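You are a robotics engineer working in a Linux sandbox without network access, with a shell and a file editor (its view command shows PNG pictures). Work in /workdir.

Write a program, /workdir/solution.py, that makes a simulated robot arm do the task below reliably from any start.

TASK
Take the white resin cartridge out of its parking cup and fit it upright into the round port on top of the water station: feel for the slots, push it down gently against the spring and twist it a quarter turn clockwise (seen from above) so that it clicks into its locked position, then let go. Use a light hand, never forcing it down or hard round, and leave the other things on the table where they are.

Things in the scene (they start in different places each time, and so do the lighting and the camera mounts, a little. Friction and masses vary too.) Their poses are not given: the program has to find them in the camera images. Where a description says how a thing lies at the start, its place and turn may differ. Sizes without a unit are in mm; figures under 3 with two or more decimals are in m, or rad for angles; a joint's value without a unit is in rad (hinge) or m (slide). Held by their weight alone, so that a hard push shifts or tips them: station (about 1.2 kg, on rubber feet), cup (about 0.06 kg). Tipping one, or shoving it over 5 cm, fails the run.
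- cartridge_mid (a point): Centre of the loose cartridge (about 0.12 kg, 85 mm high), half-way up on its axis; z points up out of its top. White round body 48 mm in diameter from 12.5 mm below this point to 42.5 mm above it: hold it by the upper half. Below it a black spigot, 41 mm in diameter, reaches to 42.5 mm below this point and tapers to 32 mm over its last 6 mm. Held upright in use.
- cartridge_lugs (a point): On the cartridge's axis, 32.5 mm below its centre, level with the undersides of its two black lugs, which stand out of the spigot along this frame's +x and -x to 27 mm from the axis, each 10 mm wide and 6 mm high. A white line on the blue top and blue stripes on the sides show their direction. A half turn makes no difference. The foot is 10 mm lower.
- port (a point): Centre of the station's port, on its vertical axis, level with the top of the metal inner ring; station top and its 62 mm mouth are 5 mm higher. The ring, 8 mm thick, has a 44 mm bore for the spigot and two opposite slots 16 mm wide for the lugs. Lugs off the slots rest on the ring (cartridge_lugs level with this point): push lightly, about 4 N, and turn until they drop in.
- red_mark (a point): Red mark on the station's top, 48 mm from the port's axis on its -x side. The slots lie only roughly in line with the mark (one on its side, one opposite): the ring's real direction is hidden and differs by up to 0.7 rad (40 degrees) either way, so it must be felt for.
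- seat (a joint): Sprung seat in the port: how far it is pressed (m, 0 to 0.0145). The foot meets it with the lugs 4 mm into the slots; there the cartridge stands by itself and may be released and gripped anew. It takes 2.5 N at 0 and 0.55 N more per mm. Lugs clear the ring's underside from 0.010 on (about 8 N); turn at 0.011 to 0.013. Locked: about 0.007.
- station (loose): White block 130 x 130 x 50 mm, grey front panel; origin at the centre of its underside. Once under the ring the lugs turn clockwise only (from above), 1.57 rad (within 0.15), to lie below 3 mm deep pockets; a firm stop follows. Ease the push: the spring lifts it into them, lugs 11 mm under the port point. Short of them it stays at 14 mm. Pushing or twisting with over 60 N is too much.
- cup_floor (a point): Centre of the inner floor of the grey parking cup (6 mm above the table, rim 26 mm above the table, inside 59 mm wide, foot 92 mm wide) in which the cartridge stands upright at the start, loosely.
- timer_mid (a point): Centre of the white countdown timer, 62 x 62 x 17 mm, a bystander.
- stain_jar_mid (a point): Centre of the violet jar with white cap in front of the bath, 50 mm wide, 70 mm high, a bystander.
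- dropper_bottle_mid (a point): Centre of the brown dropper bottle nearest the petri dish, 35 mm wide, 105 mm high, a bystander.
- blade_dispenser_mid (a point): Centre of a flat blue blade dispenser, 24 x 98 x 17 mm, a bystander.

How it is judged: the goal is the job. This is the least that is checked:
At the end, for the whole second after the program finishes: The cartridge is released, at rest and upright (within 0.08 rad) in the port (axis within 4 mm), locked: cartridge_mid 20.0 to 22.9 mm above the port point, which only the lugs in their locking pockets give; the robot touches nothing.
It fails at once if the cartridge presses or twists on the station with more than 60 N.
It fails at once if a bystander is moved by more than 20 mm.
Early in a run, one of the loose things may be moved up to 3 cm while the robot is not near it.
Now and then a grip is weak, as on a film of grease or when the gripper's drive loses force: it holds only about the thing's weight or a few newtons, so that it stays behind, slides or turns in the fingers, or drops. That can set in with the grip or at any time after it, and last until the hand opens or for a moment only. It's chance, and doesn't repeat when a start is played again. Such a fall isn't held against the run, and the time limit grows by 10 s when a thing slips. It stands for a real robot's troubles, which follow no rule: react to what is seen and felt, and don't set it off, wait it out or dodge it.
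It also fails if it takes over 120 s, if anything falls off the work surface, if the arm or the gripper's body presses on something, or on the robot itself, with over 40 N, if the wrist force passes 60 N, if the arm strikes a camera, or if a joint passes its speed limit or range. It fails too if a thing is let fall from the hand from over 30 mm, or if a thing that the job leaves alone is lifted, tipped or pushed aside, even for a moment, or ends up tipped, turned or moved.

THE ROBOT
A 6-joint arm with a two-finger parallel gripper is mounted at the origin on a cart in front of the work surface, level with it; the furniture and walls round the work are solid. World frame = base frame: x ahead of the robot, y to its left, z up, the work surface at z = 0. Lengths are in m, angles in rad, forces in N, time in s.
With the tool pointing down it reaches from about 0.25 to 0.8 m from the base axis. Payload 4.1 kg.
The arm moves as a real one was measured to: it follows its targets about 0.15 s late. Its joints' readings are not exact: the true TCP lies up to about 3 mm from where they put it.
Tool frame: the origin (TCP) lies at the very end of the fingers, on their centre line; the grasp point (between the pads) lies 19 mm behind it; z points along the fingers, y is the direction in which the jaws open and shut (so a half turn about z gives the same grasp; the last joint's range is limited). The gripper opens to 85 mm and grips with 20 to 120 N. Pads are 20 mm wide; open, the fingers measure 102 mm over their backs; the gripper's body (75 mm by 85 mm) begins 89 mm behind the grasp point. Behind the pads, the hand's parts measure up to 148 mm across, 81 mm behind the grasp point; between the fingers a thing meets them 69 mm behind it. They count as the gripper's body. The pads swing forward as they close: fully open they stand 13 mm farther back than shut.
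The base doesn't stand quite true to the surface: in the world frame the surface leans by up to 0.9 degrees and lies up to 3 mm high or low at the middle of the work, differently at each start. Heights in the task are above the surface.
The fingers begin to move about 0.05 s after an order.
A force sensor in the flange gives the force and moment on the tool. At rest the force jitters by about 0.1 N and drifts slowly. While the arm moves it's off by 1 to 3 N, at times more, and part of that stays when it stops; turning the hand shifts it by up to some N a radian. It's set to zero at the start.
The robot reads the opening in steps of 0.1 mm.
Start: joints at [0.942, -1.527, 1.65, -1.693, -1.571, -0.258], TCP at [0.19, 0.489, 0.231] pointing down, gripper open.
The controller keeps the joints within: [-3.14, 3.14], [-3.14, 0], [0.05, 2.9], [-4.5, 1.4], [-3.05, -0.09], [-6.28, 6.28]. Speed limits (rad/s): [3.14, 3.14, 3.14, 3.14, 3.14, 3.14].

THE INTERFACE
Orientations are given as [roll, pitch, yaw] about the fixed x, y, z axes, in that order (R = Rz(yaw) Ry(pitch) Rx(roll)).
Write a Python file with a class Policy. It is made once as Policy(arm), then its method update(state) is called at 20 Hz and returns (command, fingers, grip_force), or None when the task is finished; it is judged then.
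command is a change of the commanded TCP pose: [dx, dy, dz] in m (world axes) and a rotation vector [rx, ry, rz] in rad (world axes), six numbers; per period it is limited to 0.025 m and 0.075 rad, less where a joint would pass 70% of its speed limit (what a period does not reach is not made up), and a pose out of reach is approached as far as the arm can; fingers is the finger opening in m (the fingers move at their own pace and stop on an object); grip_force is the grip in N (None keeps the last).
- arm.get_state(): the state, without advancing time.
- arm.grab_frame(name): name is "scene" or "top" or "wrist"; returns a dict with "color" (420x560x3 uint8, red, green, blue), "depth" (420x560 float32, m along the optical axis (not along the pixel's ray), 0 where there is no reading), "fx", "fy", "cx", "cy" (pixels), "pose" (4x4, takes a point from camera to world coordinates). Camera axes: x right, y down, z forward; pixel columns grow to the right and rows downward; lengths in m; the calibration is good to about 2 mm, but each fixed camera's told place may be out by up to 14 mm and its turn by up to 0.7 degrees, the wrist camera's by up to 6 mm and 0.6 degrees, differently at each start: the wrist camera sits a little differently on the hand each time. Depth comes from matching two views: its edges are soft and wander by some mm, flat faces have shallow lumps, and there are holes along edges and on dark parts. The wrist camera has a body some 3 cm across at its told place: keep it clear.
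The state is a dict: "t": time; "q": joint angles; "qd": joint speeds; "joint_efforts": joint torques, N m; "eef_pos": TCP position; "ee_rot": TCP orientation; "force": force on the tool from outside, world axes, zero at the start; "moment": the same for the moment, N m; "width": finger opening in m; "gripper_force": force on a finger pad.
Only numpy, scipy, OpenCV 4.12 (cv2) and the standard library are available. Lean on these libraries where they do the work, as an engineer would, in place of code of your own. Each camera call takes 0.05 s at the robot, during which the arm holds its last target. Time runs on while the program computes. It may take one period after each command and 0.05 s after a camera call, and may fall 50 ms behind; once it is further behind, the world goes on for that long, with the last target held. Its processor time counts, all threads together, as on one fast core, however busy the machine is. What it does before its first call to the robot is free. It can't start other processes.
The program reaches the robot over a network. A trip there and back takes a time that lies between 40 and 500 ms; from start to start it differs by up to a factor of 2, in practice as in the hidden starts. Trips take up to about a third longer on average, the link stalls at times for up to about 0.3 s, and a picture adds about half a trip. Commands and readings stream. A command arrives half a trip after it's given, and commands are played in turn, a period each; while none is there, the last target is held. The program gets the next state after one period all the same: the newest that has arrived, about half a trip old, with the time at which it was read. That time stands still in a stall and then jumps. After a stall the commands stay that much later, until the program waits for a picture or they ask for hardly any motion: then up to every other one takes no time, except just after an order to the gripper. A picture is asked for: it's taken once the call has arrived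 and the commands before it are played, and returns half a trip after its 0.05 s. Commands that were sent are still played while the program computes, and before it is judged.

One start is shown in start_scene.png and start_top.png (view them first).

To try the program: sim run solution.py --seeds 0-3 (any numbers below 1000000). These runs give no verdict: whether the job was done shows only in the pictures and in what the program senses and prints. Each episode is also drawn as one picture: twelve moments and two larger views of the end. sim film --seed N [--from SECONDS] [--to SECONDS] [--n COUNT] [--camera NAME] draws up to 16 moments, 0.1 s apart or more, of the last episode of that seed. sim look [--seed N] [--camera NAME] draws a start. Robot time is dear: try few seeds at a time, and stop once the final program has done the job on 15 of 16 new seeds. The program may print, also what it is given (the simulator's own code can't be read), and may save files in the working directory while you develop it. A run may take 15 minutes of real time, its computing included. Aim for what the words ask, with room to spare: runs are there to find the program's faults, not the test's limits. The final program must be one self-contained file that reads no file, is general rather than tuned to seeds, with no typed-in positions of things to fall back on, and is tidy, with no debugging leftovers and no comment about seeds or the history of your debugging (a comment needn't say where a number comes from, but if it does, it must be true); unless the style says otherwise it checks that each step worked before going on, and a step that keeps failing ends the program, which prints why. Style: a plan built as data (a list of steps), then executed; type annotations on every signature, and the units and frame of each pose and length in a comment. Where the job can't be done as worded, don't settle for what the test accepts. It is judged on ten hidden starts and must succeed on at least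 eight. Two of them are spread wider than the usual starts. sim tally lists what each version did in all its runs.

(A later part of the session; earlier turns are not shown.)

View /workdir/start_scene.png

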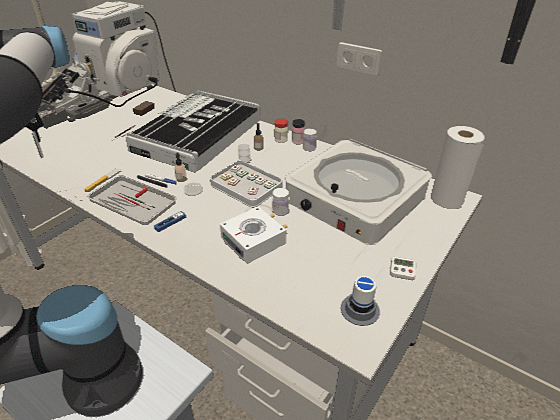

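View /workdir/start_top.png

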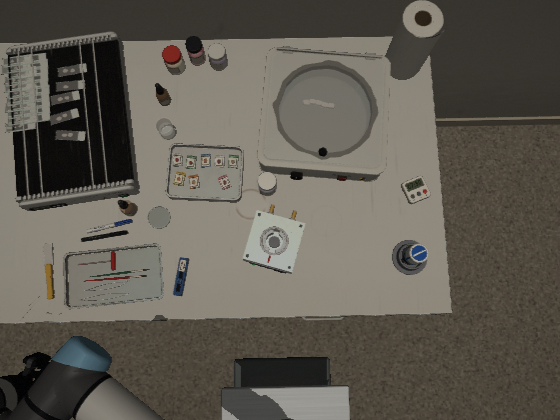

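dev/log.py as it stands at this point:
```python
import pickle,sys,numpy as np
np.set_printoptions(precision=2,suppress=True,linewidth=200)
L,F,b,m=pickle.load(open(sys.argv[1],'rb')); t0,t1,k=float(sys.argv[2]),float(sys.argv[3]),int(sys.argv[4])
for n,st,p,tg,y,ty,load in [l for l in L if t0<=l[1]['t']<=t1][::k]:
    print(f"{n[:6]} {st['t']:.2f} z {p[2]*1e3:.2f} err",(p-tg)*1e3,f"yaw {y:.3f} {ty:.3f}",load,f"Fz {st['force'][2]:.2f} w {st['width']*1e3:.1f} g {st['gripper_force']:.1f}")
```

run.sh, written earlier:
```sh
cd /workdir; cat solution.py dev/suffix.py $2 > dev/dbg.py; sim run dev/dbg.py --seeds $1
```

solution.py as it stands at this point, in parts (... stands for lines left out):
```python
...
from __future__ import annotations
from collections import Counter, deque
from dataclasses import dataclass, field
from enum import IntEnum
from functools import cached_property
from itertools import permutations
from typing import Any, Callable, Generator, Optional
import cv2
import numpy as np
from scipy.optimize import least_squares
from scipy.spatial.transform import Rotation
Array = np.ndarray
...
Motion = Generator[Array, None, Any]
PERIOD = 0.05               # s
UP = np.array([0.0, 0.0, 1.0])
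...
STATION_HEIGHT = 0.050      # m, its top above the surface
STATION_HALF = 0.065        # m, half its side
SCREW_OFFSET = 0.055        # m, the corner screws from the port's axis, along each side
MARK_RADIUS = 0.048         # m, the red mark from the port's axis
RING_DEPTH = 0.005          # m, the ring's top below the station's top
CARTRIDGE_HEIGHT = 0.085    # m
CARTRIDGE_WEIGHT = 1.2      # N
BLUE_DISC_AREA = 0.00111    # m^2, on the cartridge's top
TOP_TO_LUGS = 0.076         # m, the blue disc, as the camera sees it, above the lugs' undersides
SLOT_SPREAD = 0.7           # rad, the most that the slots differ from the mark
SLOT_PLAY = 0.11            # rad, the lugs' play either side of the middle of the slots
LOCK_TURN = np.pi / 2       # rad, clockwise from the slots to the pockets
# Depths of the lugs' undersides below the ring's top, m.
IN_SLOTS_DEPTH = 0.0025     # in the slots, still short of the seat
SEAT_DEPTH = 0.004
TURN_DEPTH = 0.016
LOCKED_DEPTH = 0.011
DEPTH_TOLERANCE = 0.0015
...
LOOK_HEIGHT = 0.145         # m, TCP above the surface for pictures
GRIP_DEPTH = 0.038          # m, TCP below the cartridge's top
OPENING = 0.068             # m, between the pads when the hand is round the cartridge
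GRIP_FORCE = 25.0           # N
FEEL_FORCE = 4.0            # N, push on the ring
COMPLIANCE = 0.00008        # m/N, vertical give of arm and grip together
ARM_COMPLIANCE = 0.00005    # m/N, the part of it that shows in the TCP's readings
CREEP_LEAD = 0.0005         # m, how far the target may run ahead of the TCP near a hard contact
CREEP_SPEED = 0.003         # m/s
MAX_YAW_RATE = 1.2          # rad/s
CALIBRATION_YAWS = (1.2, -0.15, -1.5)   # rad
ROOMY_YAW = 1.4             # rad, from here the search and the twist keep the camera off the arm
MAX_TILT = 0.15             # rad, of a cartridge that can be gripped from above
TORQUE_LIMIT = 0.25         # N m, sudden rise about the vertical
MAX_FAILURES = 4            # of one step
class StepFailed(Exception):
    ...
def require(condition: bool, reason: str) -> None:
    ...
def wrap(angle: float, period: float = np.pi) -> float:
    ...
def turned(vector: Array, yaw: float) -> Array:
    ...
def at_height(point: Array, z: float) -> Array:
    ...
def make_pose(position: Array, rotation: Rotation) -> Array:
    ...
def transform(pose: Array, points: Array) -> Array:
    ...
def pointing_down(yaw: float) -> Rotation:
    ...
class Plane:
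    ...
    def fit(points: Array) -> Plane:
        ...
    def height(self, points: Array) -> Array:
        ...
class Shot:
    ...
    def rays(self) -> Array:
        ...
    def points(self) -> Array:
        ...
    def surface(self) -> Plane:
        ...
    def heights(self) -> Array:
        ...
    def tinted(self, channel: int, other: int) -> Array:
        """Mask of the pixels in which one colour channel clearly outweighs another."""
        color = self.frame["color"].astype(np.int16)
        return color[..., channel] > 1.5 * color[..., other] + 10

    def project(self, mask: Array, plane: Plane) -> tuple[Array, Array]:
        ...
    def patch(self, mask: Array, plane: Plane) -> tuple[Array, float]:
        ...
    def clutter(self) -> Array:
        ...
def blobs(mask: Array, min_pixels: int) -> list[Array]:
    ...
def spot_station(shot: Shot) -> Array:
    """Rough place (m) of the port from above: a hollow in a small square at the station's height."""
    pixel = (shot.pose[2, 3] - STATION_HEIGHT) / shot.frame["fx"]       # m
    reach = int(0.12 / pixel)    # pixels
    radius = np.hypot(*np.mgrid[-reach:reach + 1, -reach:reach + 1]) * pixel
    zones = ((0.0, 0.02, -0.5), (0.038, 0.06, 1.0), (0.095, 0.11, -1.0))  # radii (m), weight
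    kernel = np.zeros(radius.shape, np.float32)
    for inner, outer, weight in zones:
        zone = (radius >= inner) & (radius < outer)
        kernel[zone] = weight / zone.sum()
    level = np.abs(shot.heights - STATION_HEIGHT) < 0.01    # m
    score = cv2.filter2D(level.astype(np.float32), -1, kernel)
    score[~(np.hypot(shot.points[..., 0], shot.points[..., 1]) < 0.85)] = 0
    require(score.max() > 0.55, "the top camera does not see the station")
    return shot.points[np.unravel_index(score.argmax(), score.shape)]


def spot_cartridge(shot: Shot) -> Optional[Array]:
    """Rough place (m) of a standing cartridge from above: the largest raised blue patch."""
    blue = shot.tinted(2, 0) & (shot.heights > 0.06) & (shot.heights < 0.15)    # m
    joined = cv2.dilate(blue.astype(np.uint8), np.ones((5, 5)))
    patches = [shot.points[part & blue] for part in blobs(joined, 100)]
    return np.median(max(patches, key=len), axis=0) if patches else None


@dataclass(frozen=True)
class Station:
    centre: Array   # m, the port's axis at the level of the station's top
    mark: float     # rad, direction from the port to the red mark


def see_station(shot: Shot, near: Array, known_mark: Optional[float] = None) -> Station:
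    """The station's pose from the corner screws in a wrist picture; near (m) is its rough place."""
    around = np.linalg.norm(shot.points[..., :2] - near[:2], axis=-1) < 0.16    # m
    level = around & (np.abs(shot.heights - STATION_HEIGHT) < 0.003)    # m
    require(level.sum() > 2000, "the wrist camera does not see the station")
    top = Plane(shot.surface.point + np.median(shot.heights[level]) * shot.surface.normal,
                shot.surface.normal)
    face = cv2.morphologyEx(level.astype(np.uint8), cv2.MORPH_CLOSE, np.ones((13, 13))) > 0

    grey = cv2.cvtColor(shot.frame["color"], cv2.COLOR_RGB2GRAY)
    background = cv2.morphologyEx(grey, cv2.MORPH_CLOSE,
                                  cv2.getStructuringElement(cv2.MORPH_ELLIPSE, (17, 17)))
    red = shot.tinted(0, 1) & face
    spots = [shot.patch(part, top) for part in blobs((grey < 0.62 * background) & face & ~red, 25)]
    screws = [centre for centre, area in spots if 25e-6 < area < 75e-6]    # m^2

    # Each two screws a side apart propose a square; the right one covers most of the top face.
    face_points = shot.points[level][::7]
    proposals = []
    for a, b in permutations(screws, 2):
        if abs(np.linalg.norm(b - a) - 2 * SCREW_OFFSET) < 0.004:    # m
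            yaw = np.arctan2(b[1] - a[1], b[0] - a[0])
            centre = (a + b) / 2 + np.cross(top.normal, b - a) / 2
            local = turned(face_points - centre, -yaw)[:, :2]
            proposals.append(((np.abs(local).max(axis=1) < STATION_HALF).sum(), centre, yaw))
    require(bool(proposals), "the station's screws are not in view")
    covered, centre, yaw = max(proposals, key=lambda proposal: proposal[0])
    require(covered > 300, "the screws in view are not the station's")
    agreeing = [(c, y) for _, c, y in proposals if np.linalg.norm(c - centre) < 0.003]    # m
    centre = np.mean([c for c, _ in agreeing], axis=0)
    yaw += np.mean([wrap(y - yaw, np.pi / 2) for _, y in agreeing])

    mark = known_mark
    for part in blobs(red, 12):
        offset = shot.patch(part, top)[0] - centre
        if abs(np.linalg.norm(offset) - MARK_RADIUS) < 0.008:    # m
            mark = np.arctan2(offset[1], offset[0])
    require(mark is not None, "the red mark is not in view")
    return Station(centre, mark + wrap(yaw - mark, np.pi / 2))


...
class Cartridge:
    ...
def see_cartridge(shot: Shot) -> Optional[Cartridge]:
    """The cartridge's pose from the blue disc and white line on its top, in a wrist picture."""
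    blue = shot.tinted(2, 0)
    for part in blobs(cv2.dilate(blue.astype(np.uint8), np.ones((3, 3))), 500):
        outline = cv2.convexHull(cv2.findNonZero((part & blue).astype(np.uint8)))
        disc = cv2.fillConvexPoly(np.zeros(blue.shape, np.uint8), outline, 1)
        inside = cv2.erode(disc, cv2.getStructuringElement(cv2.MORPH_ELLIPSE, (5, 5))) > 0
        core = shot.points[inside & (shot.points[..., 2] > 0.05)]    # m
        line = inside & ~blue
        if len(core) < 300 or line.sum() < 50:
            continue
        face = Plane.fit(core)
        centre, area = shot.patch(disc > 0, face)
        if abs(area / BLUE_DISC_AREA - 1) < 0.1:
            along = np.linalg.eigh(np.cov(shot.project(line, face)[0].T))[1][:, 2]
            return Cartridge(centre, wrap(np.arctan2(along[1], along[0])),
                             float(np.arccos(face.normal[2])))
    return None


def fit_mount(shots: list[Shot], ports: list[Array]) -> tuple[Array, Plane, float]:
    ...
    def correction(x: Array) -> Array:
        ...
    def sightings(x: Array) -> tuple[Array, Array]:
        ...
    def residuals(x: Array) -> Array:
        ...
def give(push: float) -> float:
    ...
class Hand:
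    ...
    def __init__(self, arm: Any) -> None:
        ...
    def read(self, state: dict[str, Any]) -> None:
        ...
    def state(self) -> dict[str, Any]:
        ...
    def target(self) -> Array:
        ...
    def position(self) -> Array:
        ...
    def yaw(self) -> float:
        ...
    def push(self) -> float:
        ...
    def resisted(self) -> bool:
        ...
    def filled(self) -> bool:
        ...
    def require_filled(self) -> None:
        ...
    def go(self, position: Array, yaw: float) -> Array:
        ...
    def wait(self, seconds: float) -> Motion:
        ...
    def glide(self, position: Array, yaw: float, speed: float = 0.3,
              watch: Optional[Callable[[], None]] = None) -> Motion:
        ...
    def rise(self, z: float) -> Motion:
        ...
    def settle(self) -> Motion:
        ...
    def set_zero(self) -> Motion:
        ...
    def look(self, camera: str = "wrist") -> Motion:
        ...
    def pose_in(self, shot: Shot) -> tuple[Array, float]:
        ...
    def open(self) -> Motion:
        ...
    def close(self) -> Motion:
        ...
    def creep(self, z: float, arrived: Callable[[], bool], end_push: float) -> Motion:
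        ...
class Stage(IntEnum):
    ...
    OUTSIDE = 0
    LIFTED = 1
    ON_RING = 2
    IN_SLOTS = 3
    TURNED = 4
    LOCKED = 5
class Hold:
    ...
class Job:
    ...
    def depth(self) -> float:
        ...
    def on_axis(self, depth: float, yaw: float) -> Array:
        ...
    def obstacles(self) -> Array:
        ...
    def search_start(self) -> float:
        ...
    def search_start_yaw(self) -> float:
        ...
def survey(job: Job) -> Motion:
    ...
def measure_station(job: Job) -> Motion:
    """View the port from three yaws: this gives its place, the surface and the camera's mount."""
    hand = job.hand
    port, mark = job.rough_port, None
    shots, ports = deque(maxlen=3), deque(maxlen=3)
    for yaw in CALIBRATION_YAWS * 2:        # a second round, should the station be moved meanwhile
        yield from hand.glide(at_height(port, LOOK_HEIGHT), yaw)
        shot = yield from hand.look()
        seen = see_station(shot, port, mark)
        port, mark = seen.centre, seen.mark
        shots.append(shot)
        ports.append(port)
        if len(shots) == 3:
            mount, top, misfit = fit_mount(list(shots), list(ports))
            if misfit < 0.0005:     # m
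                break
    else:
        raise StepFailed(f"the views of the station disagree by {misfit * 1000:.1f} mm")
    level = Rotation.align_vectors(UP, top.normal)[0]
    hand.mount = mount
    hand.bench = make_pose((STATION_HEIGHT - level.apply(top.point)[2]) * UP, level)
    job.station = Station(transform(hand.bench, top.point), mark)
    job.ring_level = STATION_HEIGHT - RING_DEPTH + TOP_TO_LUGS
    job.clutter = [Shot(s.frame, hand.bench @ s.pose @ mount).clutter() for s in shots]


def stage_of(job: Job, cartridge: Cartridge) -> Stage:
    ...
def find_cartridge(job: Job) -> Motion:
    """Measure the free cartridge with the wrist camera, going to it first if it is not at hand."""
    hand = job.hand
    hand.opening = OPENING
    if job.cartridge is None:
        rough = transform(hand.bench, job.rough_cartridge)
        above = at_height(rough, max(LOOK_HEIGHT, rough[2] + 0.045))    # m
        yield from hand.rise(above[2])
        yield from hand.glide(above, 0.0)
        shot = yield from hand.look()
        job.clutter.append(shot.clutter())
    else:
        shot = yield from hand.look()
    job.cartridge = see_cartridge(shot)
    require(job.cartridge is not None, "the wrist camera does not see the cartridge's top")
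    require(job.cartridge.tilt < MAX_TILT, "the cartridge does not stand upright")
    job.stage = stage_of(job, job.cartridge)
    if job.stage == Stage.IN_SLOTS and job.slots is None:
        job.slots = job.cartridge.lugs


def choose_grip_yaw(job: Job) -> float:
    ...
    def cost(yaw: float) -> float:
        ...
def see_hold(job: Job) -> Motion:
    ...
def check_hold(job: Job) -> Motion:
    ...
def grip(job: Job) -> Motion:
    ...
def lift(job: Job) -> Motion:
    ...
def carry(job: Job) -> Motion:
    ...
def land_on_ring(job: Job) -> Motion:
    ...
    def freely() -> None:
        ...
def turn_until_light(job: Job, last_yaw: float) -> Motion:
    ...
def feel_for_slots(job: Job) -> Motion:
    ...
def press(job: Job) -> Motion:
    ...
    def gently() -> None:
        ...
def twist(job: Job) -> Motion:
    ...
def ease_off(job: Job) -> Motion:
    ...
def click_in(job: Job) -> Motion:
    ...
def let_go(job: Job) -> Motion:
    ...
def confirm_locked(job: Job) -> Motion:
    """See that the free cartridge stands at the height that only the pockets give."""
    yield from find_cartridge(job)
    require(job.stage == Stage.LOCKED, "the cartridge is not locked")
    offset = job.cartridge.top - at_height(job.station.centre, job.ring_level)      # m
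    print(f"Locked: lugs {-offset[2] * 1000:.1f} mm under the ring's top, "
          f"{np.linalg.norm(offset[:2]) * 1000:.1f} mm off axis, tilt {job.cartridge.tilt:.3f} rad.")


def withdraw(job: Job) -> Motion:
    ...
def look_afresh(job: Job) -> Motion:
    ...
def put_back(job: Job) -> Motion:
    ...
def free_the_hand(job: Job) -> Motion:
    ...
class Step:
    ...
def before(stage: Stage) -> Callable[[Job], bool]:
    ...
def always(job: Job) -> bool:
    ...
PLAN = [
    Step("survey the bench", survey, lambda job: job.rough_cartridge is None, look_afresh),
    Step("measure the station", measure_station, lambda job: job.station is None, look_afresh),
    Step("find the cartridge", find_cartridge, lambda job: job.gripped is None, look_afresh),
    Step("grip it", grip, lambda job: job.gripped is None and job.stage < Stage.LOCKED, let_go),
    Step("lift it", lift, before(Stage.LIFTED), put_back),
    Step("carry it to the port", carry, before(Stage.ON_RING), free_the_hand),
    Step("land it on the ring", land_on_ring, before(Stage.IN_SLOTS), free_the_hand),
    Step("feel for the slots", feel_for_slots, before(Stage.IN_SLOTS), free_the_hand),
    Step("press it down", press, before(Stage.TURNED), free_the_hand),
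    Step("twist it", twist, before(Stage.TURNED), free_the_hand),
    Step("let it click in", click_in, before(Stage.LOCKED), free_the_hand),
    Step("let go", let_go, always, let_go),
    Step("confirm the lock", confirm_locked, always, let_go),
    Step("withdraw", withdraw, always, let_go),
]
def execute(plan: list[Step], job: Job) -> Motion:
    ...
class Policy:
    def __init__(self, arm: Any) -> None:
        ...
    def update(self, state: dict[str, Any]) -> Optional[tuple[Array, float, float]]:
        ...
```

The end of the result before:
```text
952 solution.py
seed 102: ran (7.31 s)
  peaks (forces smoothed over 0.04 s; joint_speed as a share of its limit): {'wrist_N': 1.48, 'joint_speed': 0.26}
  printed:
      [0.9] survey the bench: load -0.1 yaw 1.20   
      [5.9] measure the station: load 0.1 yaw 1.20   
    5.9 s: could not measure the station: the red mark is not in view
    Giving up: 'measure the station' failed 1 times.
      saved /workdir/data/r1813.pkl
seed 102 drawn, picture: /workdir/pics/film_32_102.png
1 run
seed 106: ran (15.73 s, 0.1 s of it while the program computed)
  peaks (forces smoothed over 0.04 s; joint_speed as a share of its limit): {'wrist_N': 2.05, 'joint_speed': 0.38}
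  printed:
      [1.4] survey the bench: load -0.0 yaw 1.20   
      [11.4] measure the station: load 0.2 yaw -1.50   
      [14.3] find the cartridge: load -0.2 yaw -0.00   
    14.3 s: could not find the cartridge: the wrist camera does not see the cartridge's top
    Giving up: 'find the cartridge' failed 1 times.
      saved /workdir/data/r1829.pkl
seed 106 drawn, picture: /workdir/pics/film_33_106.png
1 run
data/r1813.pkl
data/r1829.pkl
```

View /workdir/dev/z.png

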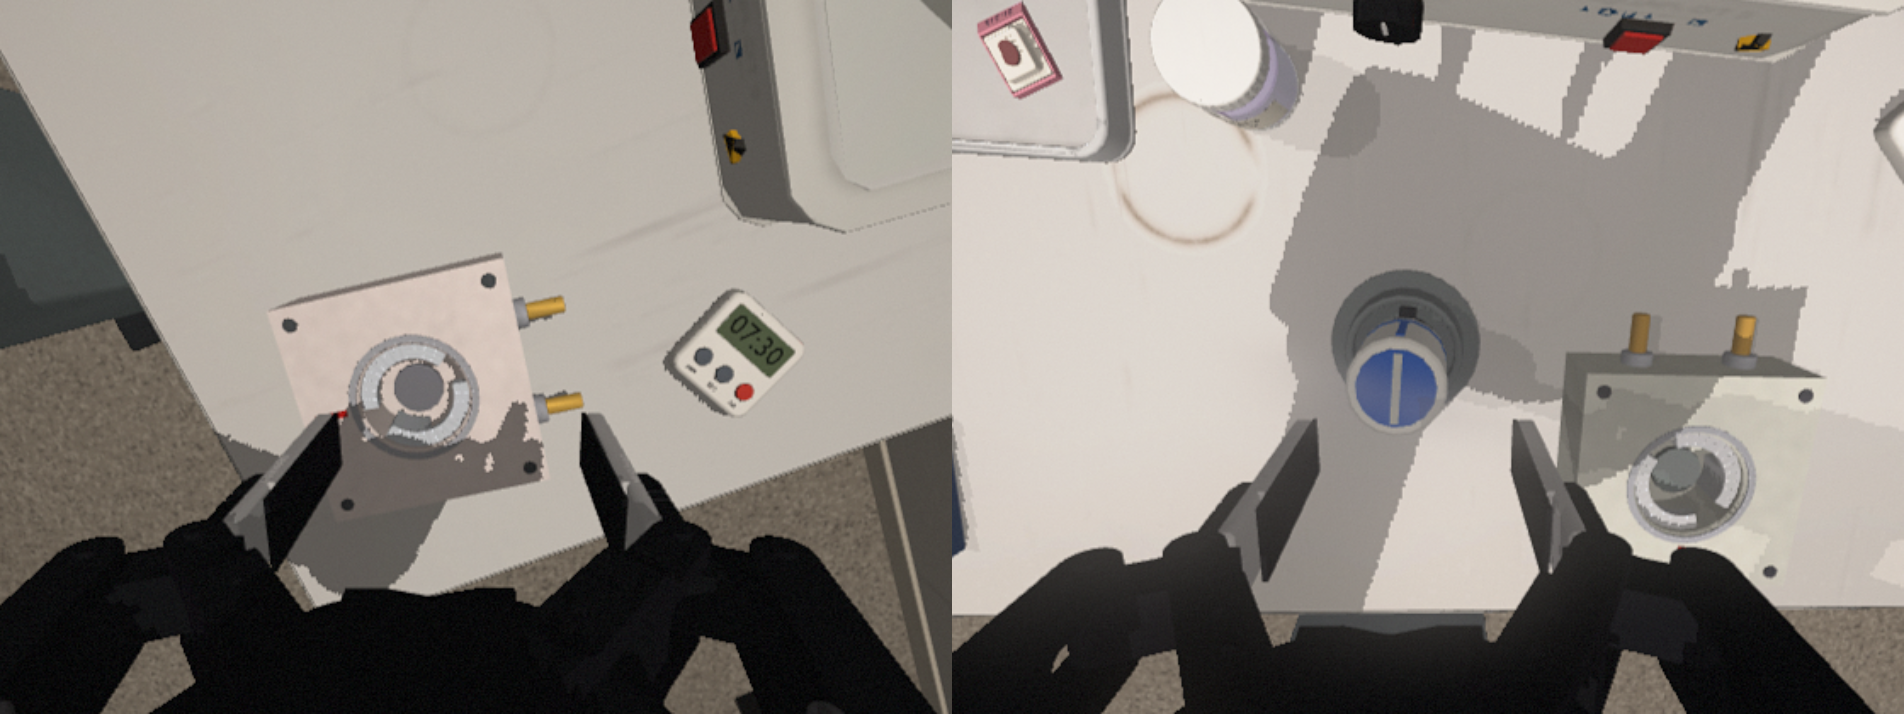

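```bash
cd /workdir; python3 - <<'E'
import pickle,numpy as np
np.set_printoptions(linewidth=200)
L,F,b,m=pickle.load(open('data/r1829.pkl','rb')); c=F[-1][2]['color']
print(c[200:256:5,252].tolist()); print(c[200:256:5,262].tolist()); print(c[240,228:296:4].tolist())
s=open('/workdir/solution.py').read()
def rep(a,b):
    global s
    assert s.count(a)==1,(a,s.count(a)); s=s.replace(a,b)
rep('''        """Mask of the pixels in which one colour channel clearly outweighs another."""
        color = self.frame["color"].astype(np.int16)
        return color[..., channel] > 1.5 * color[..., other] + 10
''','''        """Mask of the pixels in which one colour channel outweighs another, even under glare."""
        color = cv2.GaussianBlur(self.frame["color"].astype(np.float32), (3, 3), 0.6)
        table = np.median(color[np.abs(self.heights) < 0.005][::9], axis=0)      # m
        color *= table.mean() / table       # white balance
        return color[..., channel] > 1.08 * color[..., other] + 14
''')
rep('''    red = shot.tinted(0, 1) & face
    spots = [shot.patch(part, top) for part in blobs((grey < 0.62 * background) & face & ~red, 25)]
''','''    contrast = 1 - grey / np.maximum(background, 1)
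    dark = contrast > np.maximum(0.12, 0.55 * cv2.dilate(contrast, np.ones((9, 9))))
    red = shot.tinted(0, 1) & face
    spots = [shot.patch(part, top) for part in blobs(dark & face & ~red, 25)]
''')
rep('''    centre: Array   # m, the port's axis at the level of the station's top
    mark: float     # rad, direction from the port to the red mark
''','''    centre: Array           # m, the port's axis at the level of the station's top
    mark: Optional[float]   # rad, direction from the port to the red mark; None until it is seen
''')
rep('''    require(mark is not None, "the red mark is not in view")
    return Station(centre, mark + wrap(yaw - mark, np.pi / 2))''','''    return Station(centre, None if mark is None else mark + wrap(yaw - mark, np.pi / 2))''')
rep('''    level = Rotation.align_vectors''','''    require(mark is not None, "the red mark was not seen")
    level = Rotation.align_vectors''')
rep('''        yield from hand.glide(above, 0.0)
        shot = yield from hand.look()
        job.clutter.append(shot.clutter())
    else:
        shot = yield from hand.look()
    job.cartridge = see_cartridge(shot)
''','''        for yaw in (0.0, 1.2, -1.2):        # rad; glare differs from yaw to yaw
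            yield from hand.glide(above, yaw)
            shot = yield from hand.look()
            job.clutter.append(shot.clutter())
            job.cartridge = see_cartridge(shot)
            if job.cartridge is not None:
                break
    else:
        job.cartridge = see_cartridge((yield from hand.look()))
''')
rep("from above: a hollow in a small square at the station's height.","from above: a hollow in a small square of the right height.")
rep('''mm off axis, tilt {job.cartridge.tilt:.3f} rad.")''','''mm off axis, "
          f"tilt {job.cartridge.tilt:.3f} rad.")''')
open('/workdir/solution.py','w').write(s)
E
cat > dev/t5.py <<'E'
import sys;sys.path.insert(0,'.')
from solution import *
import pickle,glob,collections
from multiprocessing import Pool
def var(f,k):
    g=dict(f);c=f['color'].astype('f4')
    if k=='haze': c=c*.7+.3*235
    if k=='haze2': c=c*.5+.5*235
    if k=='dim': c=c*.5
    if k=='bright': c=c*1.5
    if k=='cool': c=c*[.85,1,1.2]
    if k=='warm': c=c*[1.2,1,.8]
    g['color']=np.clip(c,0,255).astype('u1');return g
def do(p):
    L,F,b,m=pickle.load(open(p,'rb'));out=[]
    if p.endswith(('1589.pkl',)): F=F[:6]
    for n,c,f,st in F:
        if not n: continue
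        ref=None
        for k in ('none','haze','haze2','dim','bright','cool','warm'):
            g=var(f,k)
            try:
                if c=='top':
                    kind='top';r=spot_cartridge(Shot(g,g['pose'])); r=None if r is None else np.r_[r,0]
                elif n.startswith('measure'):
                    kind='station';S=see_station(Shot(g,b@g['pose']@m),transform(b,st['eef_pos'])); r=np.r_[S.centre,S.mark or 0]
                else:
                    kind='cart';sh=Shot(g,b@g['pose']@m);C=see_cartridge(sh); r=None if C is None else np.r_[C.top,C.lugs]
                    if C is not None and k in('none','haze'): 
                        pass
            except StepFailed as e: r=None
            if k=='none': ref=r
            out.append((kind,k,None if r is None or ref is None else (np.linalg.norm((r-ref)[:3])*1e3,abs(wrap(r[3]-ref[3]))),p,n))
    return out
if __name__=='__main__':
    R=sum(Pool(4).map(do,glob.glob('data/r*.pkl')),[])
    D=collections.defaultdict(list)
    for kind,k,v,p,n in R:
        D[kind,k].append(v)
        if v is None and k in('none','haze'): print('miss',kind,k,p,n)
    for key,v in sorted(D.items()):
        ok=np.array([x for x in v if x]); print(key,len(v),'miss',len(v)-len(ok),'max',ok.max(0).round(3) if len(ok) else '')
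E
OPENBLAS_NUM_THREADS=1 python3 dev/t5.py
```

```text
[[142, 138, 131], [166, 159, 150], [57, 79, 131], [62, 79, 129], [71, 88, 131], [80, 92, 132], [85, 97, 134], [86, 97, 134], [85, 94, 134], [78, 90, 132], [163, 158, 149], [150, 145, 141]]
[[155, 148, 143], [129, 128, 136], [147, 143, 134], [145, 142, 134], [145, 141, 134], [146, 141, 134], [142, 138, 135], [142, 139, 139], [142, 138, 137], [125, 127, 132], [80, 95, 134], [149, 144, 139]]
[[151, 145, 142], [151, 144, 142], [145, 141, 135], [155, 152, 150], [82, 96, 134], [82, 94, 133], [85, 94, 134], [84, 95, 134], [147, 144, 138], [85, 96, 134], [88, 99, 137], [88, 98, 135], [92, 98, 128], [94, 101, 130], [150, 145, 141], [145, 141, 136], [209, 201, 196]]
('cart', 'bright') 189 miss 0 max [0.367 0.006]
('cart', 'cool') 189 miss 0 max [0.187 0.007]
('cart', 'dim') 189 miss 0 max [0.195 0.012]
('cart', 'haze') 189 miss 0 max [0.174 0.008]
('cart', 'haze2') 189 miss 0 max [0.286 0.04 ]
('cart', 'none') 189 miss 0 max [0. 0.]
('cart', 'warm') 189 miss 10 max [99.827  0.847]
('station', 'bright') 56 miss 0 max [0.434 0.15 ]
('station', 'cool') 56 miss 0 max [0.045 0.   ]
('station', 'dim') 56 miss 0 max [0.083 0.15 ]
('station', 'haze') 56 miss 0 max [0.347 0.15 ]
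('station', 'haze2') 56 miss 0 max [0.452 0.369]
('station', 'none') 56 miss 0 max [0. 0.]
('station', 'warm') 56 miss 0 max [0.096 0.168]
('top', 'bright') 19 miss 0 max [1.036 0.   ]
('top', 'cool') 19 miss 0 max [0.328 0.   ]
('top', 'dim') 19 miss 0 max [2.213 0.   ]
('top', 'haze') 19 miss 0 max [2.213 0.   ]
('top', 'haze2') 19 miss 0 max [2.809 0.   ]
('top', 'none') 19 miss 0 max [0. 0.]
('top', 'warm') 19 miss 0 max [0.412 0.   ]
```

```bash
cd /workdir; python3 - <<'E'
s=open('/workdir/solution.py').read()
a="        color *= table.mean() / table       # white balance\n"
assert a in s
s=s.replace(a,"""        gain = table.mean() / table
        color = np.minimum(color * gain, 255 * gain.min())      # white balance, highlights kept white
""".replace("      # white balance, highlights kept white","  # balanced; highlights stay white"))
open('/workdir/solution.py','w').write(s)
E
OPENBLAS_NUM_THREADS=1 python3 dev/t5.py | grep -E "warm|cool|none"
sed 's/^        if abs(area . BLUE/        AREAS.append((area*1e6,np.linalg.norm(centre-shot.pose[:3,3])))\n&/; s/^PERIOD/AREAS=[]\n&/' solution.py > dev/sol2.py; OPENBLAS_NUM_THREADS=1 python3 - <<'E'
import sys;sys.path.insert(0,'dev')
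from sol2 import *
import pickle,glob,time
t=time.process_time();N=0
for p in glob.glob('data/r*.pkl'):
    L,F,b,m=pickle.load(open(p,'rb'))
    for n,c,f,st in F:
        if c=='wrist' and n and not n.startswith('measure'): see_cartridge(Shot(f,b@f['pose']@m));N+=1
A=np.array(AREAS);print((time.process_time()-t)/N)
for lo,hi in((0,.19),(.19,.23),(.23,.4)):
    k=(A[:,1]>lo)&(A[:,1]<hi);print(k.sum(),np.percentile(A[k,0],[0,5,50,95,100]).round())
E
```

```text
('cart', 'cool') 189 miss 0 max [0.177 0.007]
('cart', 'none') 189 miss 0 max [0. 0.]
('cart', 'warm') 189 miss 0 max [0.186 0.005]
('station', 'cool') 56 miss 0 max [0.045 0.   ]
('station', 'none') 56 miss 0 max [0. 0.]
('station', 'warm') 56 miss 0 max [0.096 0.168]
('top', 'cool') 19 miss 0 max [0.328 0.   ]
('top', 'none') 19 miss 0 max [0. 0.]
('top', 'warm') 19 miss 0 max [0.412 0.   ]
0.029958495203125
234 [-2345. -2187.  1132.  1152.  1165.]
95 [-2296. -2198. -1986.  1154.  1177.]
16 [1131. 1132. 1153. 1172. 1176.]
```

```bash
cd /workdir; sed -i 's/^BLUE_DISC_AREA = 0.00111/BLUE_DISC_AREA = 0.00114/; s/        if abs(area \/ BLUE_DISC_AREA - 1) < 0.1:/        if face.normal[2] > 0.7 and abs(area \/ BLUE_DISC_AREA - 1) < 0.12:/' solution.py; awk 'length>100{print FNR": "$0}' solution.py; sim run solution.py --seeds 106 | grep -v drawn; sim run solution.py --seeds 200-207| grep -v drawn
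```

```text
seed 106: ran (52.94 s, 0.21 s of it while the program computed)
  peaks (forces smoothed over 0.04 s; joint_speed as a share of its limit): {'wrist_N': 8.07, 'joint_speed': 0.51}
  printed:
    Locked: lugs 10.9 mm under the ring's top, 0.4 mm off axis, tilt 0.005 rad.
1 run
seed 200: ran (60.13 s, 0.33 s of it while the program computed)
  peaks (forces smoothed over 0.04 s; joint_speed as a share of its limit): {'wrist_N': 7.95, 'joint_speed': 0.44}
  printed:
    Locked: lugs 10.9 mm under the ring's top, 0.3 mm off axis, tilt 0.005 rad.
seed 201: ran (55.71 s, 0.14 s of it while the program computed)
  peaks (forces smoothed over 0.04 s; joint_speed as a share of its limit): {'wrist_N': 7.97, 'joint_speed': 0.37}
  printed:
    Locked: lugs 10.9 mm under the ring's top, 0.4 mm off axis, tilt 0.004 rad.
seed 202: ran (49.77 s, 0.07 s of it while the program computed)
  peaks (forces smoothed over 0.04 s; joint_speed as a share of its limit): {'wrist_N': 8.05, 'joint_speed': 0.46}
  printed:
    Locked: lugs 10.9 mm under the ring's top, 0.3 mm off axis, tilt 0.001 rad.
seed 203: ran (57.03 s, 0.09 s of it while the program computed)
  peaks (forces smoothed over 0.04 s; joint_speed as a share of its limit): {'wrist_N': 8.21, 'joint_speed': 0.37}
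  printed:
    20.8 s: could not lift it: the cartridge slipped in the fingers by 2.6 mm and 0.00 rad
    Locked: lugs 10.9 mm under the ring's top, 0.3 mm off axis, tilt 0.003 rad.
seed 204: ran (60.43 s, 0.06 s of it while the program computed)
  peaks (forces smoothed over 0.04 s; joint_speed as a share of its limit): {'wrist_N': 8.13, 'joint_speed': 0.37}
  printed:
    30.3 s: could not land it on the ring: the cartridge slipped in the fingers by 0.6 mm and 0.10 rad
    Locked: lugs 10.9 mm under the ring's top, 0.3 mm off axis, tilt 0.004 rad.
seed 205: ran (60.78 s, 0.16 s of it while the program computed)
  peaks (forces smoothed over 0.04 s; joint_speed as a share of its limit): {'wrist_N': 7.99, 'joint_speed': 0.37}
  printed:
    Locked: lugs 10.9 mm under the ring's top, 0.4 mm off axis, tilt 0.003 rad.
seed 206: ran (50.36 s, 0.16 s of it while the program computed)
  peaks (forces smoothed over 0.04 s; joint_speed as a share of its limit): {'wrist_N': 7.91, 'joint_speed': 0.51}
  printed:
    Locked: lugs 10.9 mm under the ring's top, 0.4 mm off axis, tilt 0.004 rad.
seed 207: ran (53.86 s, 0.17 s of it while the program computed)
  peaks (forces smoothed over 0.04 s; joint_speed as a share of its limit): {'wrist_N': 7.73, 'joint_speed': 0.37}
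  printed:
    Locked: lugs 11.0 mm under the ring's top, 0.4 mm off axis, tilt 0.002 rad.
8 run
```

```bash
cd /workdir; sim run solution.py --seeds 208-215; sim tally | tail -8
```

```text
seed 208: ran (52.37 s, 0.35 s of it while the program computed)
  peaks (forces smoothed over 0.04 s; joint_speed as a share of its limit): {'wrist_N': 7.94, 'joint_speed': 0.51}
  printed:
    Locked: lugs 10.9 mm under the ring's top, 0.3 mm off axis, tilt 0.004 rad.
seed 209: ran (56.77 s, 0.07 s of it while the program computed)
  peaks (forces smoothed over 0.04 s; joint_speed as a share of its limit): {'wrist_N': 7.95, 'joint_speed': 0.37}
  printed:
    Locked: lugs 10.9 mm under the ring's top, 0.3 mm off axis, tilt 0.003 rad.
seed 210: ran (48.13 s, 0.09 s of it while the program computed)
  peaks (forces smoothed over 0.04 s; joint_speed as a share of its limit): {'wrist_N': 8.29, 'joint_speed': 0.42}
  printed:
    Locked: lugs 10.8 mm under the ring's top, 0.3 mm off axis, tilt 0.003 rad.
seed 211: ran (55.35 s, 0.06 s of it while the program computed)
  peaks (forces smoothed over 0.04 s; joint_speed as a share of its limit): {'wrist_N': 7.88, 'joint_speed': 0.53}
  printed:
    Locked: lugs 10.9 mm under the ring's top, 0.5 mm off axis, tilt 0.007 rad.
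seed 212: ran (50.1 s, 0.1 s of it while the program computed)
  peaks (forces smoothed over 0.04 s; joint_speed as a share of its limit): {'wrist_N': 7.84, 'joint_speed': 0.47}
  printed:
    Locked: lugs 10.9 mm under the ring's top, 0.4 mm off axis, tilt 0.001 rad.
seed 213: ran (67.56 s, 0.13 s of it while the program computed)
  peaks (forces smoothed over 0.04 s; joint_speed as a share of its limit): {'wrist_N': 8.6, 'joint_speed': 0.47}
  printed:
    33.6 s: could not land it on the ring: the cartridge slipped in the fingers by 1.0 mm and 0.13 rad
    38.5 s: could not land it on the ring: the cartridge slipped in the fingers by 2.7 mm and 0.03 rad
    Locked: lugs 10.9 mm under the ring's top, 0.6 mm off axis, tilt 0.004 rad.
seed 214: ran (56.06 s, 0.28 s of it while the program computed)
  peaks (forces smoothed over 0.04 s; joint_speed as a share of its limit): {'wrist_N': 8.17, 'joint_speed': 0.51}
  printed:
    Locked: lugs 10.9 mm under the ring's top, 0.3 mm off axis, tilt 0.005 rad.
seed 215: ran (53.22 s, 0.07 s of it while the program computed)
  peaks (forces smoothed over 0.04 s; joint_speed as a share of its limit): {'wrist_N': 8.17, 'joint_speed': 0.37}
  printed:
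    Locked: lugs 10.9 mm under the ring's top, 0.2 mm off axis, tilt 0.002 rad.
seed 208 drawn, picture: /workdir/pics/film_50_208.png
seed 209 drawn, picture: /workdir/pics/film_50_209.png
seed 210 drawn, picture: /workdir/pics/film_50_210.png
seed 211 drawn, picture: /workdir/pics/film_50_211.png
seed 212 drawn, picture: /workdir/pics/film_50_212.png
seed 213 drawn, picture: /workdir/pics/film_50_213.png
seed 214 drawn, picture: /workdir/pics/film_50_214.png
seed 215 drawn, picture: /workdir/pics/film_50_215.png
8 run
version 5, dev/dbg.py: 1 runs, on seeds 10; peak wrist force 8 N, highest fall 0 mm, largest shift of a thing to be left alone 0 mm
version 6, dev/dbg.py: 1 runs, on seeds 11; peak wrist force 8 N, highest fall 3 mm, largest shift of a thing to be left alone 0 mm
version 7, dev/dbg.py: 1 runs, on seeds 10; peak wrist force 8 N, highest fall 0 mm, largest shift of a thing to be left alone 0 mm
version 8, dev/dbg.py: 1 runs, on seeds 12; peak wrist force 8 N, highest fall 10 mm, largest shift of a thing to be left alone 0 mm
version 9, dev/dbg.py: 1 runs, on seeds 13; peak wrist force 6 N, highest fall 50 mm, largest shift of a thing to be left alone 13 mm
version 10, solution.py: 8 runs, on seeds 100-107; peak wrist force 8 N, highest fall 0 mm, largest shift of a thing to be left alone 0 mm
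version 11, dev/dbg.py: 2 runs, on seeds 102,106; peak wrist force 2 N, highest fall 0 mm, largest shift of a thing to be left alone 0 mm
version 12, solution.py as it stands: 17 runs, on seeds 106,200-215; peak wrist force 9 N, highest fall 0 mm, largest shift of a thing to be left alone 0 mm
```

```bash
cd /workdir; cp pics/film_50_213.png dev/f213.png; echo 'PLAN=PLAN[:7]' > dev/short.py; for s in 204 213; do sh dev/run.sh $s dev/short.py | grep -E "seed|grip|lift|carry|land|saved"; done
```

View /workdir/dev/f213.png

```text
seed 204: ran (31.96 s, 0.2 s of it while the program computed)
      [18.5] grip it: load 5.6 yaw 1.30 depth 28.85 hold [ 0.22  0.05 37.43] -0.686  
      [19.6] lift it: load -0.7 yaw 1.30 depth 17.30 hold [ 0.23  0.01 37.39] -0.687  
      [22.3] carry it to the port: load -0.6 yaw 1.37 depth -43.93 hold [ 0.24 -0.01 37.39] -0.689  
      [30.6] land it on the ring: load 4.0 yaw 1.37 depth 0.00 hold [ 0.25  0.03 37.4 ] -0.689  
      saved /workdir/data/r2271.pkl
seed 204 drawn, picture: /workdir/pics/film_51_204.png
seed 213: ran (51.4 s, 0.44 s of it while the program computed)
      [21.3] grip it: load 1.6 yaw -0.30 depth 28.53 hold [-0.83 -0.22 37.93] -0.480  
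      [22.4] lift it: load -0.8 yaw -0.30 depth 28.42 hold [-0.45 -0.25 26.18] -0.447  
    22.4 s: could not lift it: the cartridge slipped in the fingers by 11.8 mm and 0.03 rad
      [25.9] grip it: load 5.0 yaw -0.30 depth 28.59 hold [-0.11 -0.19 37.7 ] -0.441  
      [27.0] lift it: load 0.0 yaw -0.30 depth 24.12 hold [-0.01 -0.28 30.54] -0.491  
    27.0 s: could not lift it: the cartridge slipped in the fingers by 7.2 mm and 0.05 rad
      [31.2] grip it: load 4.6 yaw -0.30 depth 28.58 hold [-0.25 -0.21 37.68] -0.482  
      [32.2] lift it: load -0.4 yaw -0.30 depth 16.96 hold [-0.21 -0.22 37.67] -0.446  
      [35.7] carry it to the port: load -0.4 yaw 1.26 depth -43.88 hold [-1.27 -0.19 37.66] -0.606  
      [43.4] land it on the ring: load 5.2 yaw 1.42 depth -0.21 hold [-1.26 -0.17 37.71] -0.606  
    43.4 s: could not land it on the ring: the cartridge slipped in the fingers by 1.0 mm and 0.12 rad
      [46.0] grip it: load 4.6 yaw 1.42 depth -0.16 hold [-0.07 -0.15 37.67] -0.605  
      [50.0] land it on the ring: load 6.1 yaw 1.41 depth 0.00 hold [-0.09 -0.18 37.65] -0.606  
      saved /workdir/data/r2294.pkl
seed 213 drawn, picture: /workdir/pics/film_52_213.png
```

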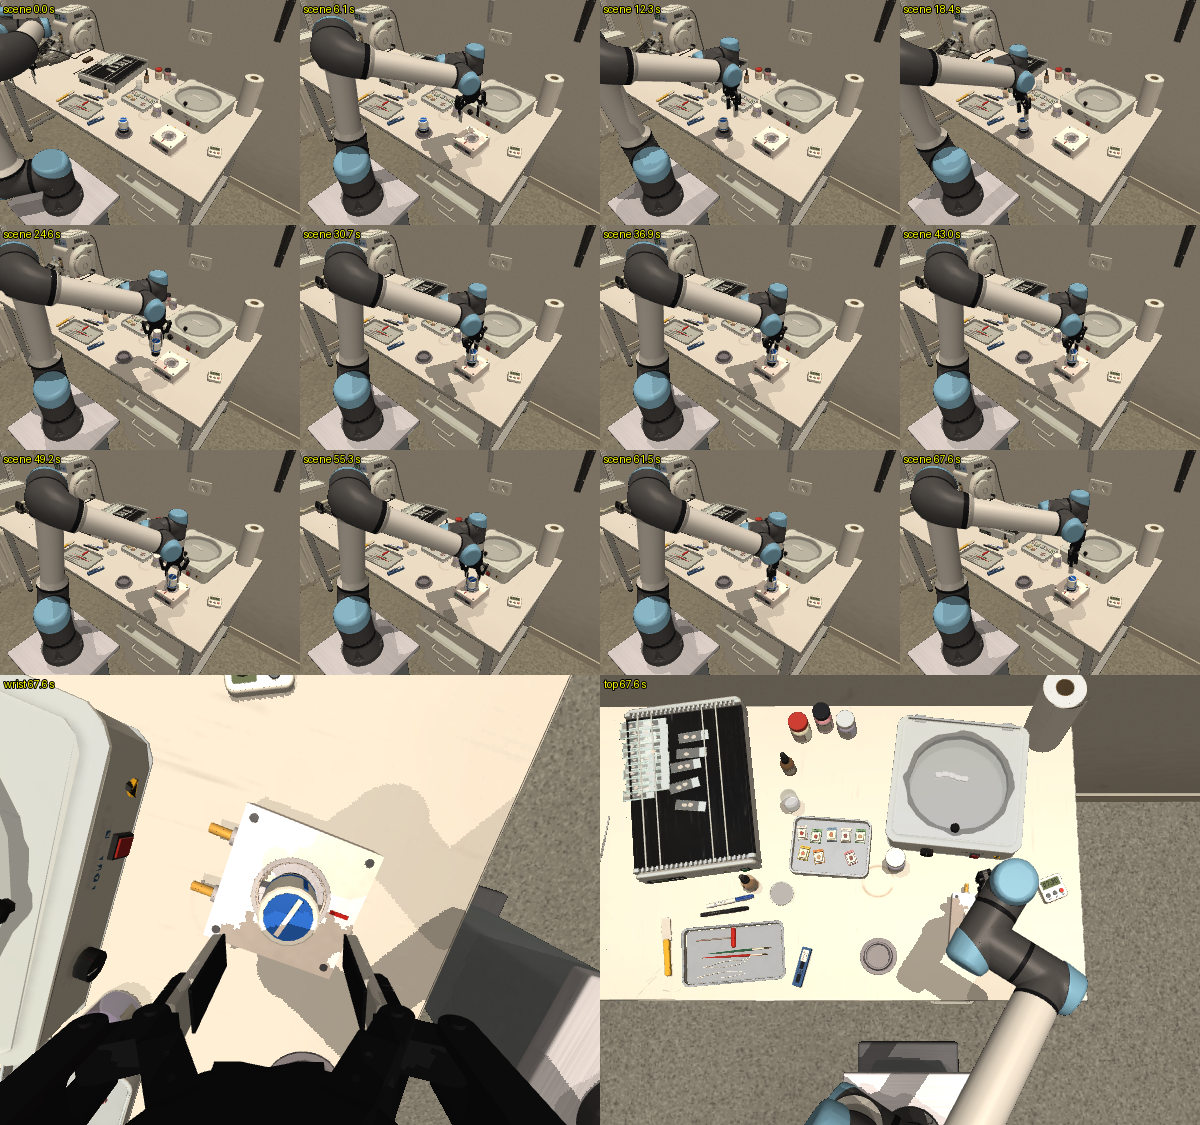

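```bash
cd /workdir; python3 dev/log.py data/r2294.pkl 20.2 22.6 2; echo; python3 dev/log.py data/r2294.pkl 24.8 27.2 2; echo;  python3 dev/log.py data/r2294.pkl 30.2 36 3;  echo; python3 dev/log.py data/r2294.pkl 45 47 3
```

```text
grip i 20.20 z 54.46 err [-0.   -0.01 -0.01] yaw -0.300 -0.300 1.1123396912929886 Fz 0.77 w 68.0 g 0.0
grip i 20.32 z 54.46 err [ 0.   -0.01 -0.01] yaw -0.300 -0.300 1.1788020826293386 Fz 0.88 w 68.0 g 0.0
grip i 20.40 z 54.48 err [ 0.01 -0.01  0.  ] yaw -0.300 -0.300 1.218228517812586 Fz 0.65 w 67.5 g 0.0
grip i 20.52 z 54.47 err [ 0.    0.   -0.01] yaw -0.300 -0.300 0.9878764072226575 Fz 0.83 w 50.8 g 0.0
grip i 20.62 z 54.76 err [ 0.3  -0.04  0.28] yaw -0.300 -0.300 5.742815448157515 Fz 5.40 w 46.2 g 26.4
grip i 20.69 z 54.75 err [ 0.29 -0.03  0.28] yaw -0.300 -0.300 5.6250493423331775 Fz 5.05 w 46.2 g 26.4
grip i 20.81 z 54.65 err [ 0.19 -0.    0.18] yaw -0.300 -0.300 3.541346482827921 Fz -0.17 w 46.9 g 14.6
grip i 20.93 z 54.53 err [0.08 0.   0.06] yaw -0.300 -0.300 1.5984527757722264 Fz 1.28 w 47.2 g 8.1
lift i 21.39 z 54.53 err [ 0.08 -0.01 -1.7 ] yaw -0.300 -0.300 1.6392824310544394 Fz 1.30 w 47.2 g 8.4
lift i 21.50 z 54.53 err [ 0.09  0.   -5.94] yaw -0.300 -0.300 1.6392824310544394 Fz 1.25 w 47.2 g 8.8
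lift i 21.58 z 54.53 err [  0.08   0.   -10.19] yaw -0.300 -0.300 1.6986410858805332 Fz 1.36 w 47.2 g 8.8
lift i 21.68 z 54.68 err [ -0.05   0.01 -11.79] yaw -0.300 -0.300 0.3360273279603014 Fz -0.65 w 47.0 g 8.9
lift i 21.79 z 56.60 err [-0.15  0.03 -9.87] yaw -0.300 -0.300 -0.5730140640087241 Fz -0.93 w 47.0 g 8.8
lift i 21.89 z 60.21 err [-0.09  0.01 -6.26] yaw -0.300 -0.300 -0.7452491187303134 Fz -1.16 w 47.0 g 8.8
lift i 21.97 z 63.02 err [-0.02 -0.   -3.45] yaw -0.300 -0.300 -1.0197534063897116 Fz -1.36 w 47.0 g 8.8
recove 22.43 z 66.40 err [-0.05  0.01 -0.07] yaw -0.300 -0.300 -0.7714857889212432 Fz -1.18 w 46.9 g 8.8
recove 22.52 z 66.41 err [-0.05 -0.   -0.06] yaw -0.300 -0.300 -0.7783919275990816 Fz -1.08 w 46.9 g 8.8

grip i 24.85 z 54.45 err [ 0.   -0.01 -0.01] yaw -0.300 -0.300 1.153362769018489 Fz 0.16 w 68.0 g 0.0
grip i 24.94 z 54.44 err [-0.   -0.01 -0.01] yaw -0.300 -0.300 1.2399274984091881 Fz 0.24 w 68.0 g 0.0
grip i 25.03 z 54.44 err [-0.   -0.01 -0.01] yaw -0.300 -0.300 1.2254849752990722 Fz 0.02 w 59.6 g 0.0
grip i 25.14 z 54.73 err [ 0.32 -0.02  0.27] yaw -0.300 -0.300 1.1503041088727082 Fz 4.26 w 46.2 g 26.8
grip i 25.23 z 54.72 err [ 0.3  -0.01  0.26] yaw -0.300 -0.300 5.106855705329353 Fz 4.08 w 46.2 g 26.6
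grip i 25.34 z 54.71 err [ 0.29 -0.02  0.26] yaw -0.300 -0.300 5.106855705329353 Fz 3.93 w 46.2 g 26.6
grip i 25.43 z 54.71 err [ 0.29 -0.02  0.25] yaw -0.300 -0.300 5.144968680599158 Fz 4.18 w 46.2 g 26.6
lift i 25.54 z 54.71 err [ 0.3  -0.02 -0.2 ] yaw -0.300 -0.300 4.998569386989394 Fz 3.97 w 46.2 g 26.6
lift i 26.01 z 54.71 err [ 0.3  -0.02 -3.45] yaw -0.300 -0.300 4.819196411806834 Fz 3.79 w 46.2 g 26.6
lift i 26.10 z 54.72 err [ 0.3  -0.02 -8.03] yaw -0.300 -0.300 4.819196411806834 Fz 3.95 w 46.2 g 26.6
lift i 26.18 z 54.76 err [  0.22  -0.01 -11.23] yaw -0.300 -0.300 4.353821164173519 Fz 0.89 w 46.2 g 26.4
lift i 26.29 z 55.60 err [ -0.12   0.01 -10.85] yaw -0.300 -0.300 0.264917802767872 Fz -1.28 w 46.2 g 26.2
lift i 26.35 z 56.95 err [-0.16  0.02 -9.51] yaw -0.300 -0.300 -0.054850636083687565 Fz -1.09 w 46.2 g 26.2
lift i 26.48 z 61.85 err [-0.05  0.   -4.61] yaw -0.300 -0.300 0.1864155430582558 Fz 5.34 w 45.9 g 29.7
recove 26.60 z 66.35 err [-0.08  0.01  0.28] yaw -0.300 -0.300 0.023472643750333866 Fz -1.01 w 45.7 g 31.1
recove 27.06 z 66.37 err [-0.08  0.    2.55] yaw -0.300 -0.300 -0.6058043332909593 Fz -1.64 w 45.7 g 31.1
recove 27.17 z 66.38 err [-0.07 -0.    3.96] yaw -0.300 -0.300 -0.6058043332909593 Fz -1.51 w 45.7 g 31.1

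grip i 30.24 z 54.48 err [ 0.01  0.   -0.  ] yaw -0.300 -0.300 1.110247823878527 Fz 0.36 w 67.5 g 0.0
grip i 30.38 z 54.47 err [ 0.    0.02 -0.01] yaw -0.300 -0.300 1.2096112186934374 Fz 7.86 w 47.2 g 5.2
grip i 30.53 z 54.74 err [ 0.3  -0.03  0.26] yaw -0.300 -0.300 4.618196759990919 Fz 3.87 w 46.2 g 26.6
grip i 30.68 z 54.74 err [ 0.29 -0.02  0.26] yaw -0.300 -0.300 4.556762635071134 Fz 3.98 w 46.2 g 26.6
lift i 30.79 z 54.74 err [ 0.29 -0.02 -0.2 ] yaw -0.300 -0.300 4.622695560078859 Fz 3.80 w 46.2 g 26.6
lift i 31.37 z 54.74 err [ 0.3  -0.03 -5.74] yaw -0.300 -0.300 4.560781368057604 Fz 3.88 w 46.2 g 26.6
lift i 31.51 z 54.81 err [  0.2   -0.   -11.22] yaw -0.300 -0.300 4.248490010743421 Fz -0.39 w 46.2 g 26.2
lift i 31.67 z 57.19 err [-0.15  0.01 -9.29] yaw -0.300 -0.300 -0.40981843335021684 Fz -1.21 w 46.2 g 26.2
lift i 31.82 z 62.75 err [-0.05  0.01 -3.73] yaw -0.300 -0.300 -0.39878301559072815 Fz -1.08 w 46.2 g 26.2
carry  32.36 z 66.40 err [-0.08  0.   -3.57] yaw -0.300 -0.300 -0.5387528870610674 Fz -1.30 w 46.2 g 26.2
carry  32.52 z 66.40 err [ -0.07   0.01 -19.72] yaw -0.300 -0.300 -0.6395135990769454 Fz -1.22 w 46.2 g 26.2
carry  32.65 z 67.52 err [ -0.19   0.01 -40.18] yaw -0.300 -0.300 -0.9261861796101698 Fz -2.76 w 46.2 g 26.2
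carry  32.81 z 74.96 err [ -0.22   0.03 -48.89] yaw -0.300 -0.300 -1.562246145121576 Fz -2.31 w 46.2 g 26.2
carry  32.95 z 88.59 err [ -0.1    0.36 -38.75] yaw -0.300 -0.298 -1.0485683859165442 Fz -1.80 w 46.2 g 26.2
carry  33.08 z 104.11 err [ -1.88   5.55 -23.23] yaw -0.300 -0.264 -1.1734573490605837 Fz -1.03 w 46.2 g 26.2
carry  33.26 z 121.85 err [-5.57 16.73 -5.48] yaw -0.300 -0.191 -0.5348772635895187 Fz -1.29 w 46.2 g 26.2
carry  33.41 z 126.49 err [-11.13  32.4   -0.85] yaw -0.293 -0.083 -0.30039554747112795 Fz -1.22 w 46.2 g 26.2
carry  33.57 z 127.19 err [-16.43  47.69  -0.15] yaw -0.255 0.055 -0.8007035044807382 Fz -1.21 w 46.2 g 26.2
carry  33.72 z 127.25 err [-20.98  60.89  -0.08] yaw -0.181 0.215 -0.5719647601259823 Fz -1.43 w 46.2 g 26.2
carry  33.87 z 127.25 err [-24.38  70.94  -0.08] yaw -0.072 0.389 0.2702617761245524 Fz -0.48 w 46.2 g 26.2
carry  34.00 z 127.28 err [-27.36  79.77  -0.05] yaw 0.049 0.567 -0.5389147587379488 Fz -1.29 w 46.2 g 26.2
carry  34.16 z 127.29 err [-27.69  80.91  -0.05] yaw 0.215 0.741 0.05615031460789832 Fz -0.69 w 46.2 g 26.2
carry  34.31 z 127.30 err [-27.    79.07  -0.03] yaw 0.387 0.901 0.09807297845021223 Fz 0.12 w 46.2 g 26.2
carry  34.44 z 127.32 err [-25.95  76.05  -0.01] yaw 0.544 1.038 0.11053042913723954 Fz -0.64 w 46.2 g 26.2
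carry  34.61 z 127.30 err [-21.55  63.17  -0.03] yaw 0.736 1.147 -0.9289297832445562 Fz -1.68 w 46.2 g 26.2
carry  34.73 z 127.28 err [-18.38  53.84  -0.05] yaw 0.869 1.220 -0.6594097812600968 Fz -1.24 w 46.2 g 26.2
carry  34.92 z 127.27 err [-11.3   33.08  -0.07] yaw 1.038 1.254 -0.1939188600046673 Fz -0.94 w 46.2 g 26.2
carry  35.04 z 127.24 err [-6.68 19.5  -0.09] yaw 1.129 1.256 -0.004913062447757577 Fz -1.08 w 46.2 g 26.2
carry  35.22 z 127.21 err [-2.19  6.22 -0.12] yaw 1.215 1.256 -0.05824424005934603 Fz -1.05 w 46.2 g 26.2
land i 35.74 z 127.23 err [-0.07  0.01  0.74] yaw 1.256 1.261 -0.5745275492522524 Fz -1.32 w 46.2 g 26.2
land i 35.88 z 127.24 err [-0.08 -0.16  4.9 ] yaw 1.256 1.284 -0.29575229311923046 Fz -1.05 w 46.2 g 26.2

grip i 45.02 z 83.24 err [-0.    0.09 -0.01] yaw 1.415 1.415 1.3218524879263631 Fz 0.65 w 68.0 g 0.0
grip i 45.16 z 83.24 err [ 0.    0.02 -0.01] yaw 1.415 1.415 0.8794894128623771 Fz -0.00 w 62.1 g 0.0
grip i 45.33 z 83.50 err [ 0.13 -0.09  0.25] yaw 1.415 1.415 4.775546171628383 Fz 3.93 w 46.2 g 26.5
grip i 45.48 z 83.50 err [ 0.13 -0.08  0.25] yaw 1.415 1.415 4.525428349359286 Fz 3.68 w 46.2 g 26.5
grip i 45.63 z 83.50 err [ 0.13 -0.09  0.24] yaw 1.415 1.415 4.575692771300429 Fz 3.74 w 46.2 g 26.5
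land i 46.09 z 83.51 err [ 0.14 -0.07 -2.82] yaw 1.415 1.415 4.642135421848648 Fz 3.88 w 46.2 g 26.5
land i 46.22 z 83.49 err [ 0.13 -0.08 -2.84] yaw 1.415 1.415 4.520570229414013 Fz 3.68 w 46.2 g 26.5
land i 46.39 z 84.22 err [-0.1   0.05 -2.11] yaw 1.415 1.415 -0.38403376951272183 Fz -1.23 w 46.2 g 26.1
land i 46.56 z 85.96 err [-0.04  0.02 -0.36] yaw 1.415 1.415 -0.4142230010523582 Fz -1.26 w 46.2 g 26.1
land i 46.73 z 86.19 err [-0.06  0.03 -0.13] yaw 1.415 1.415 -0.6726296942013132 Fz -1.65 w 46.2 g 26.1
land i 46.86 z 86.22 err [-0.06  0.04 -0.11] yaw 1.415 1.415 -0.7178949882930383 Fz -1.56 w 46.2 g 26.1
```

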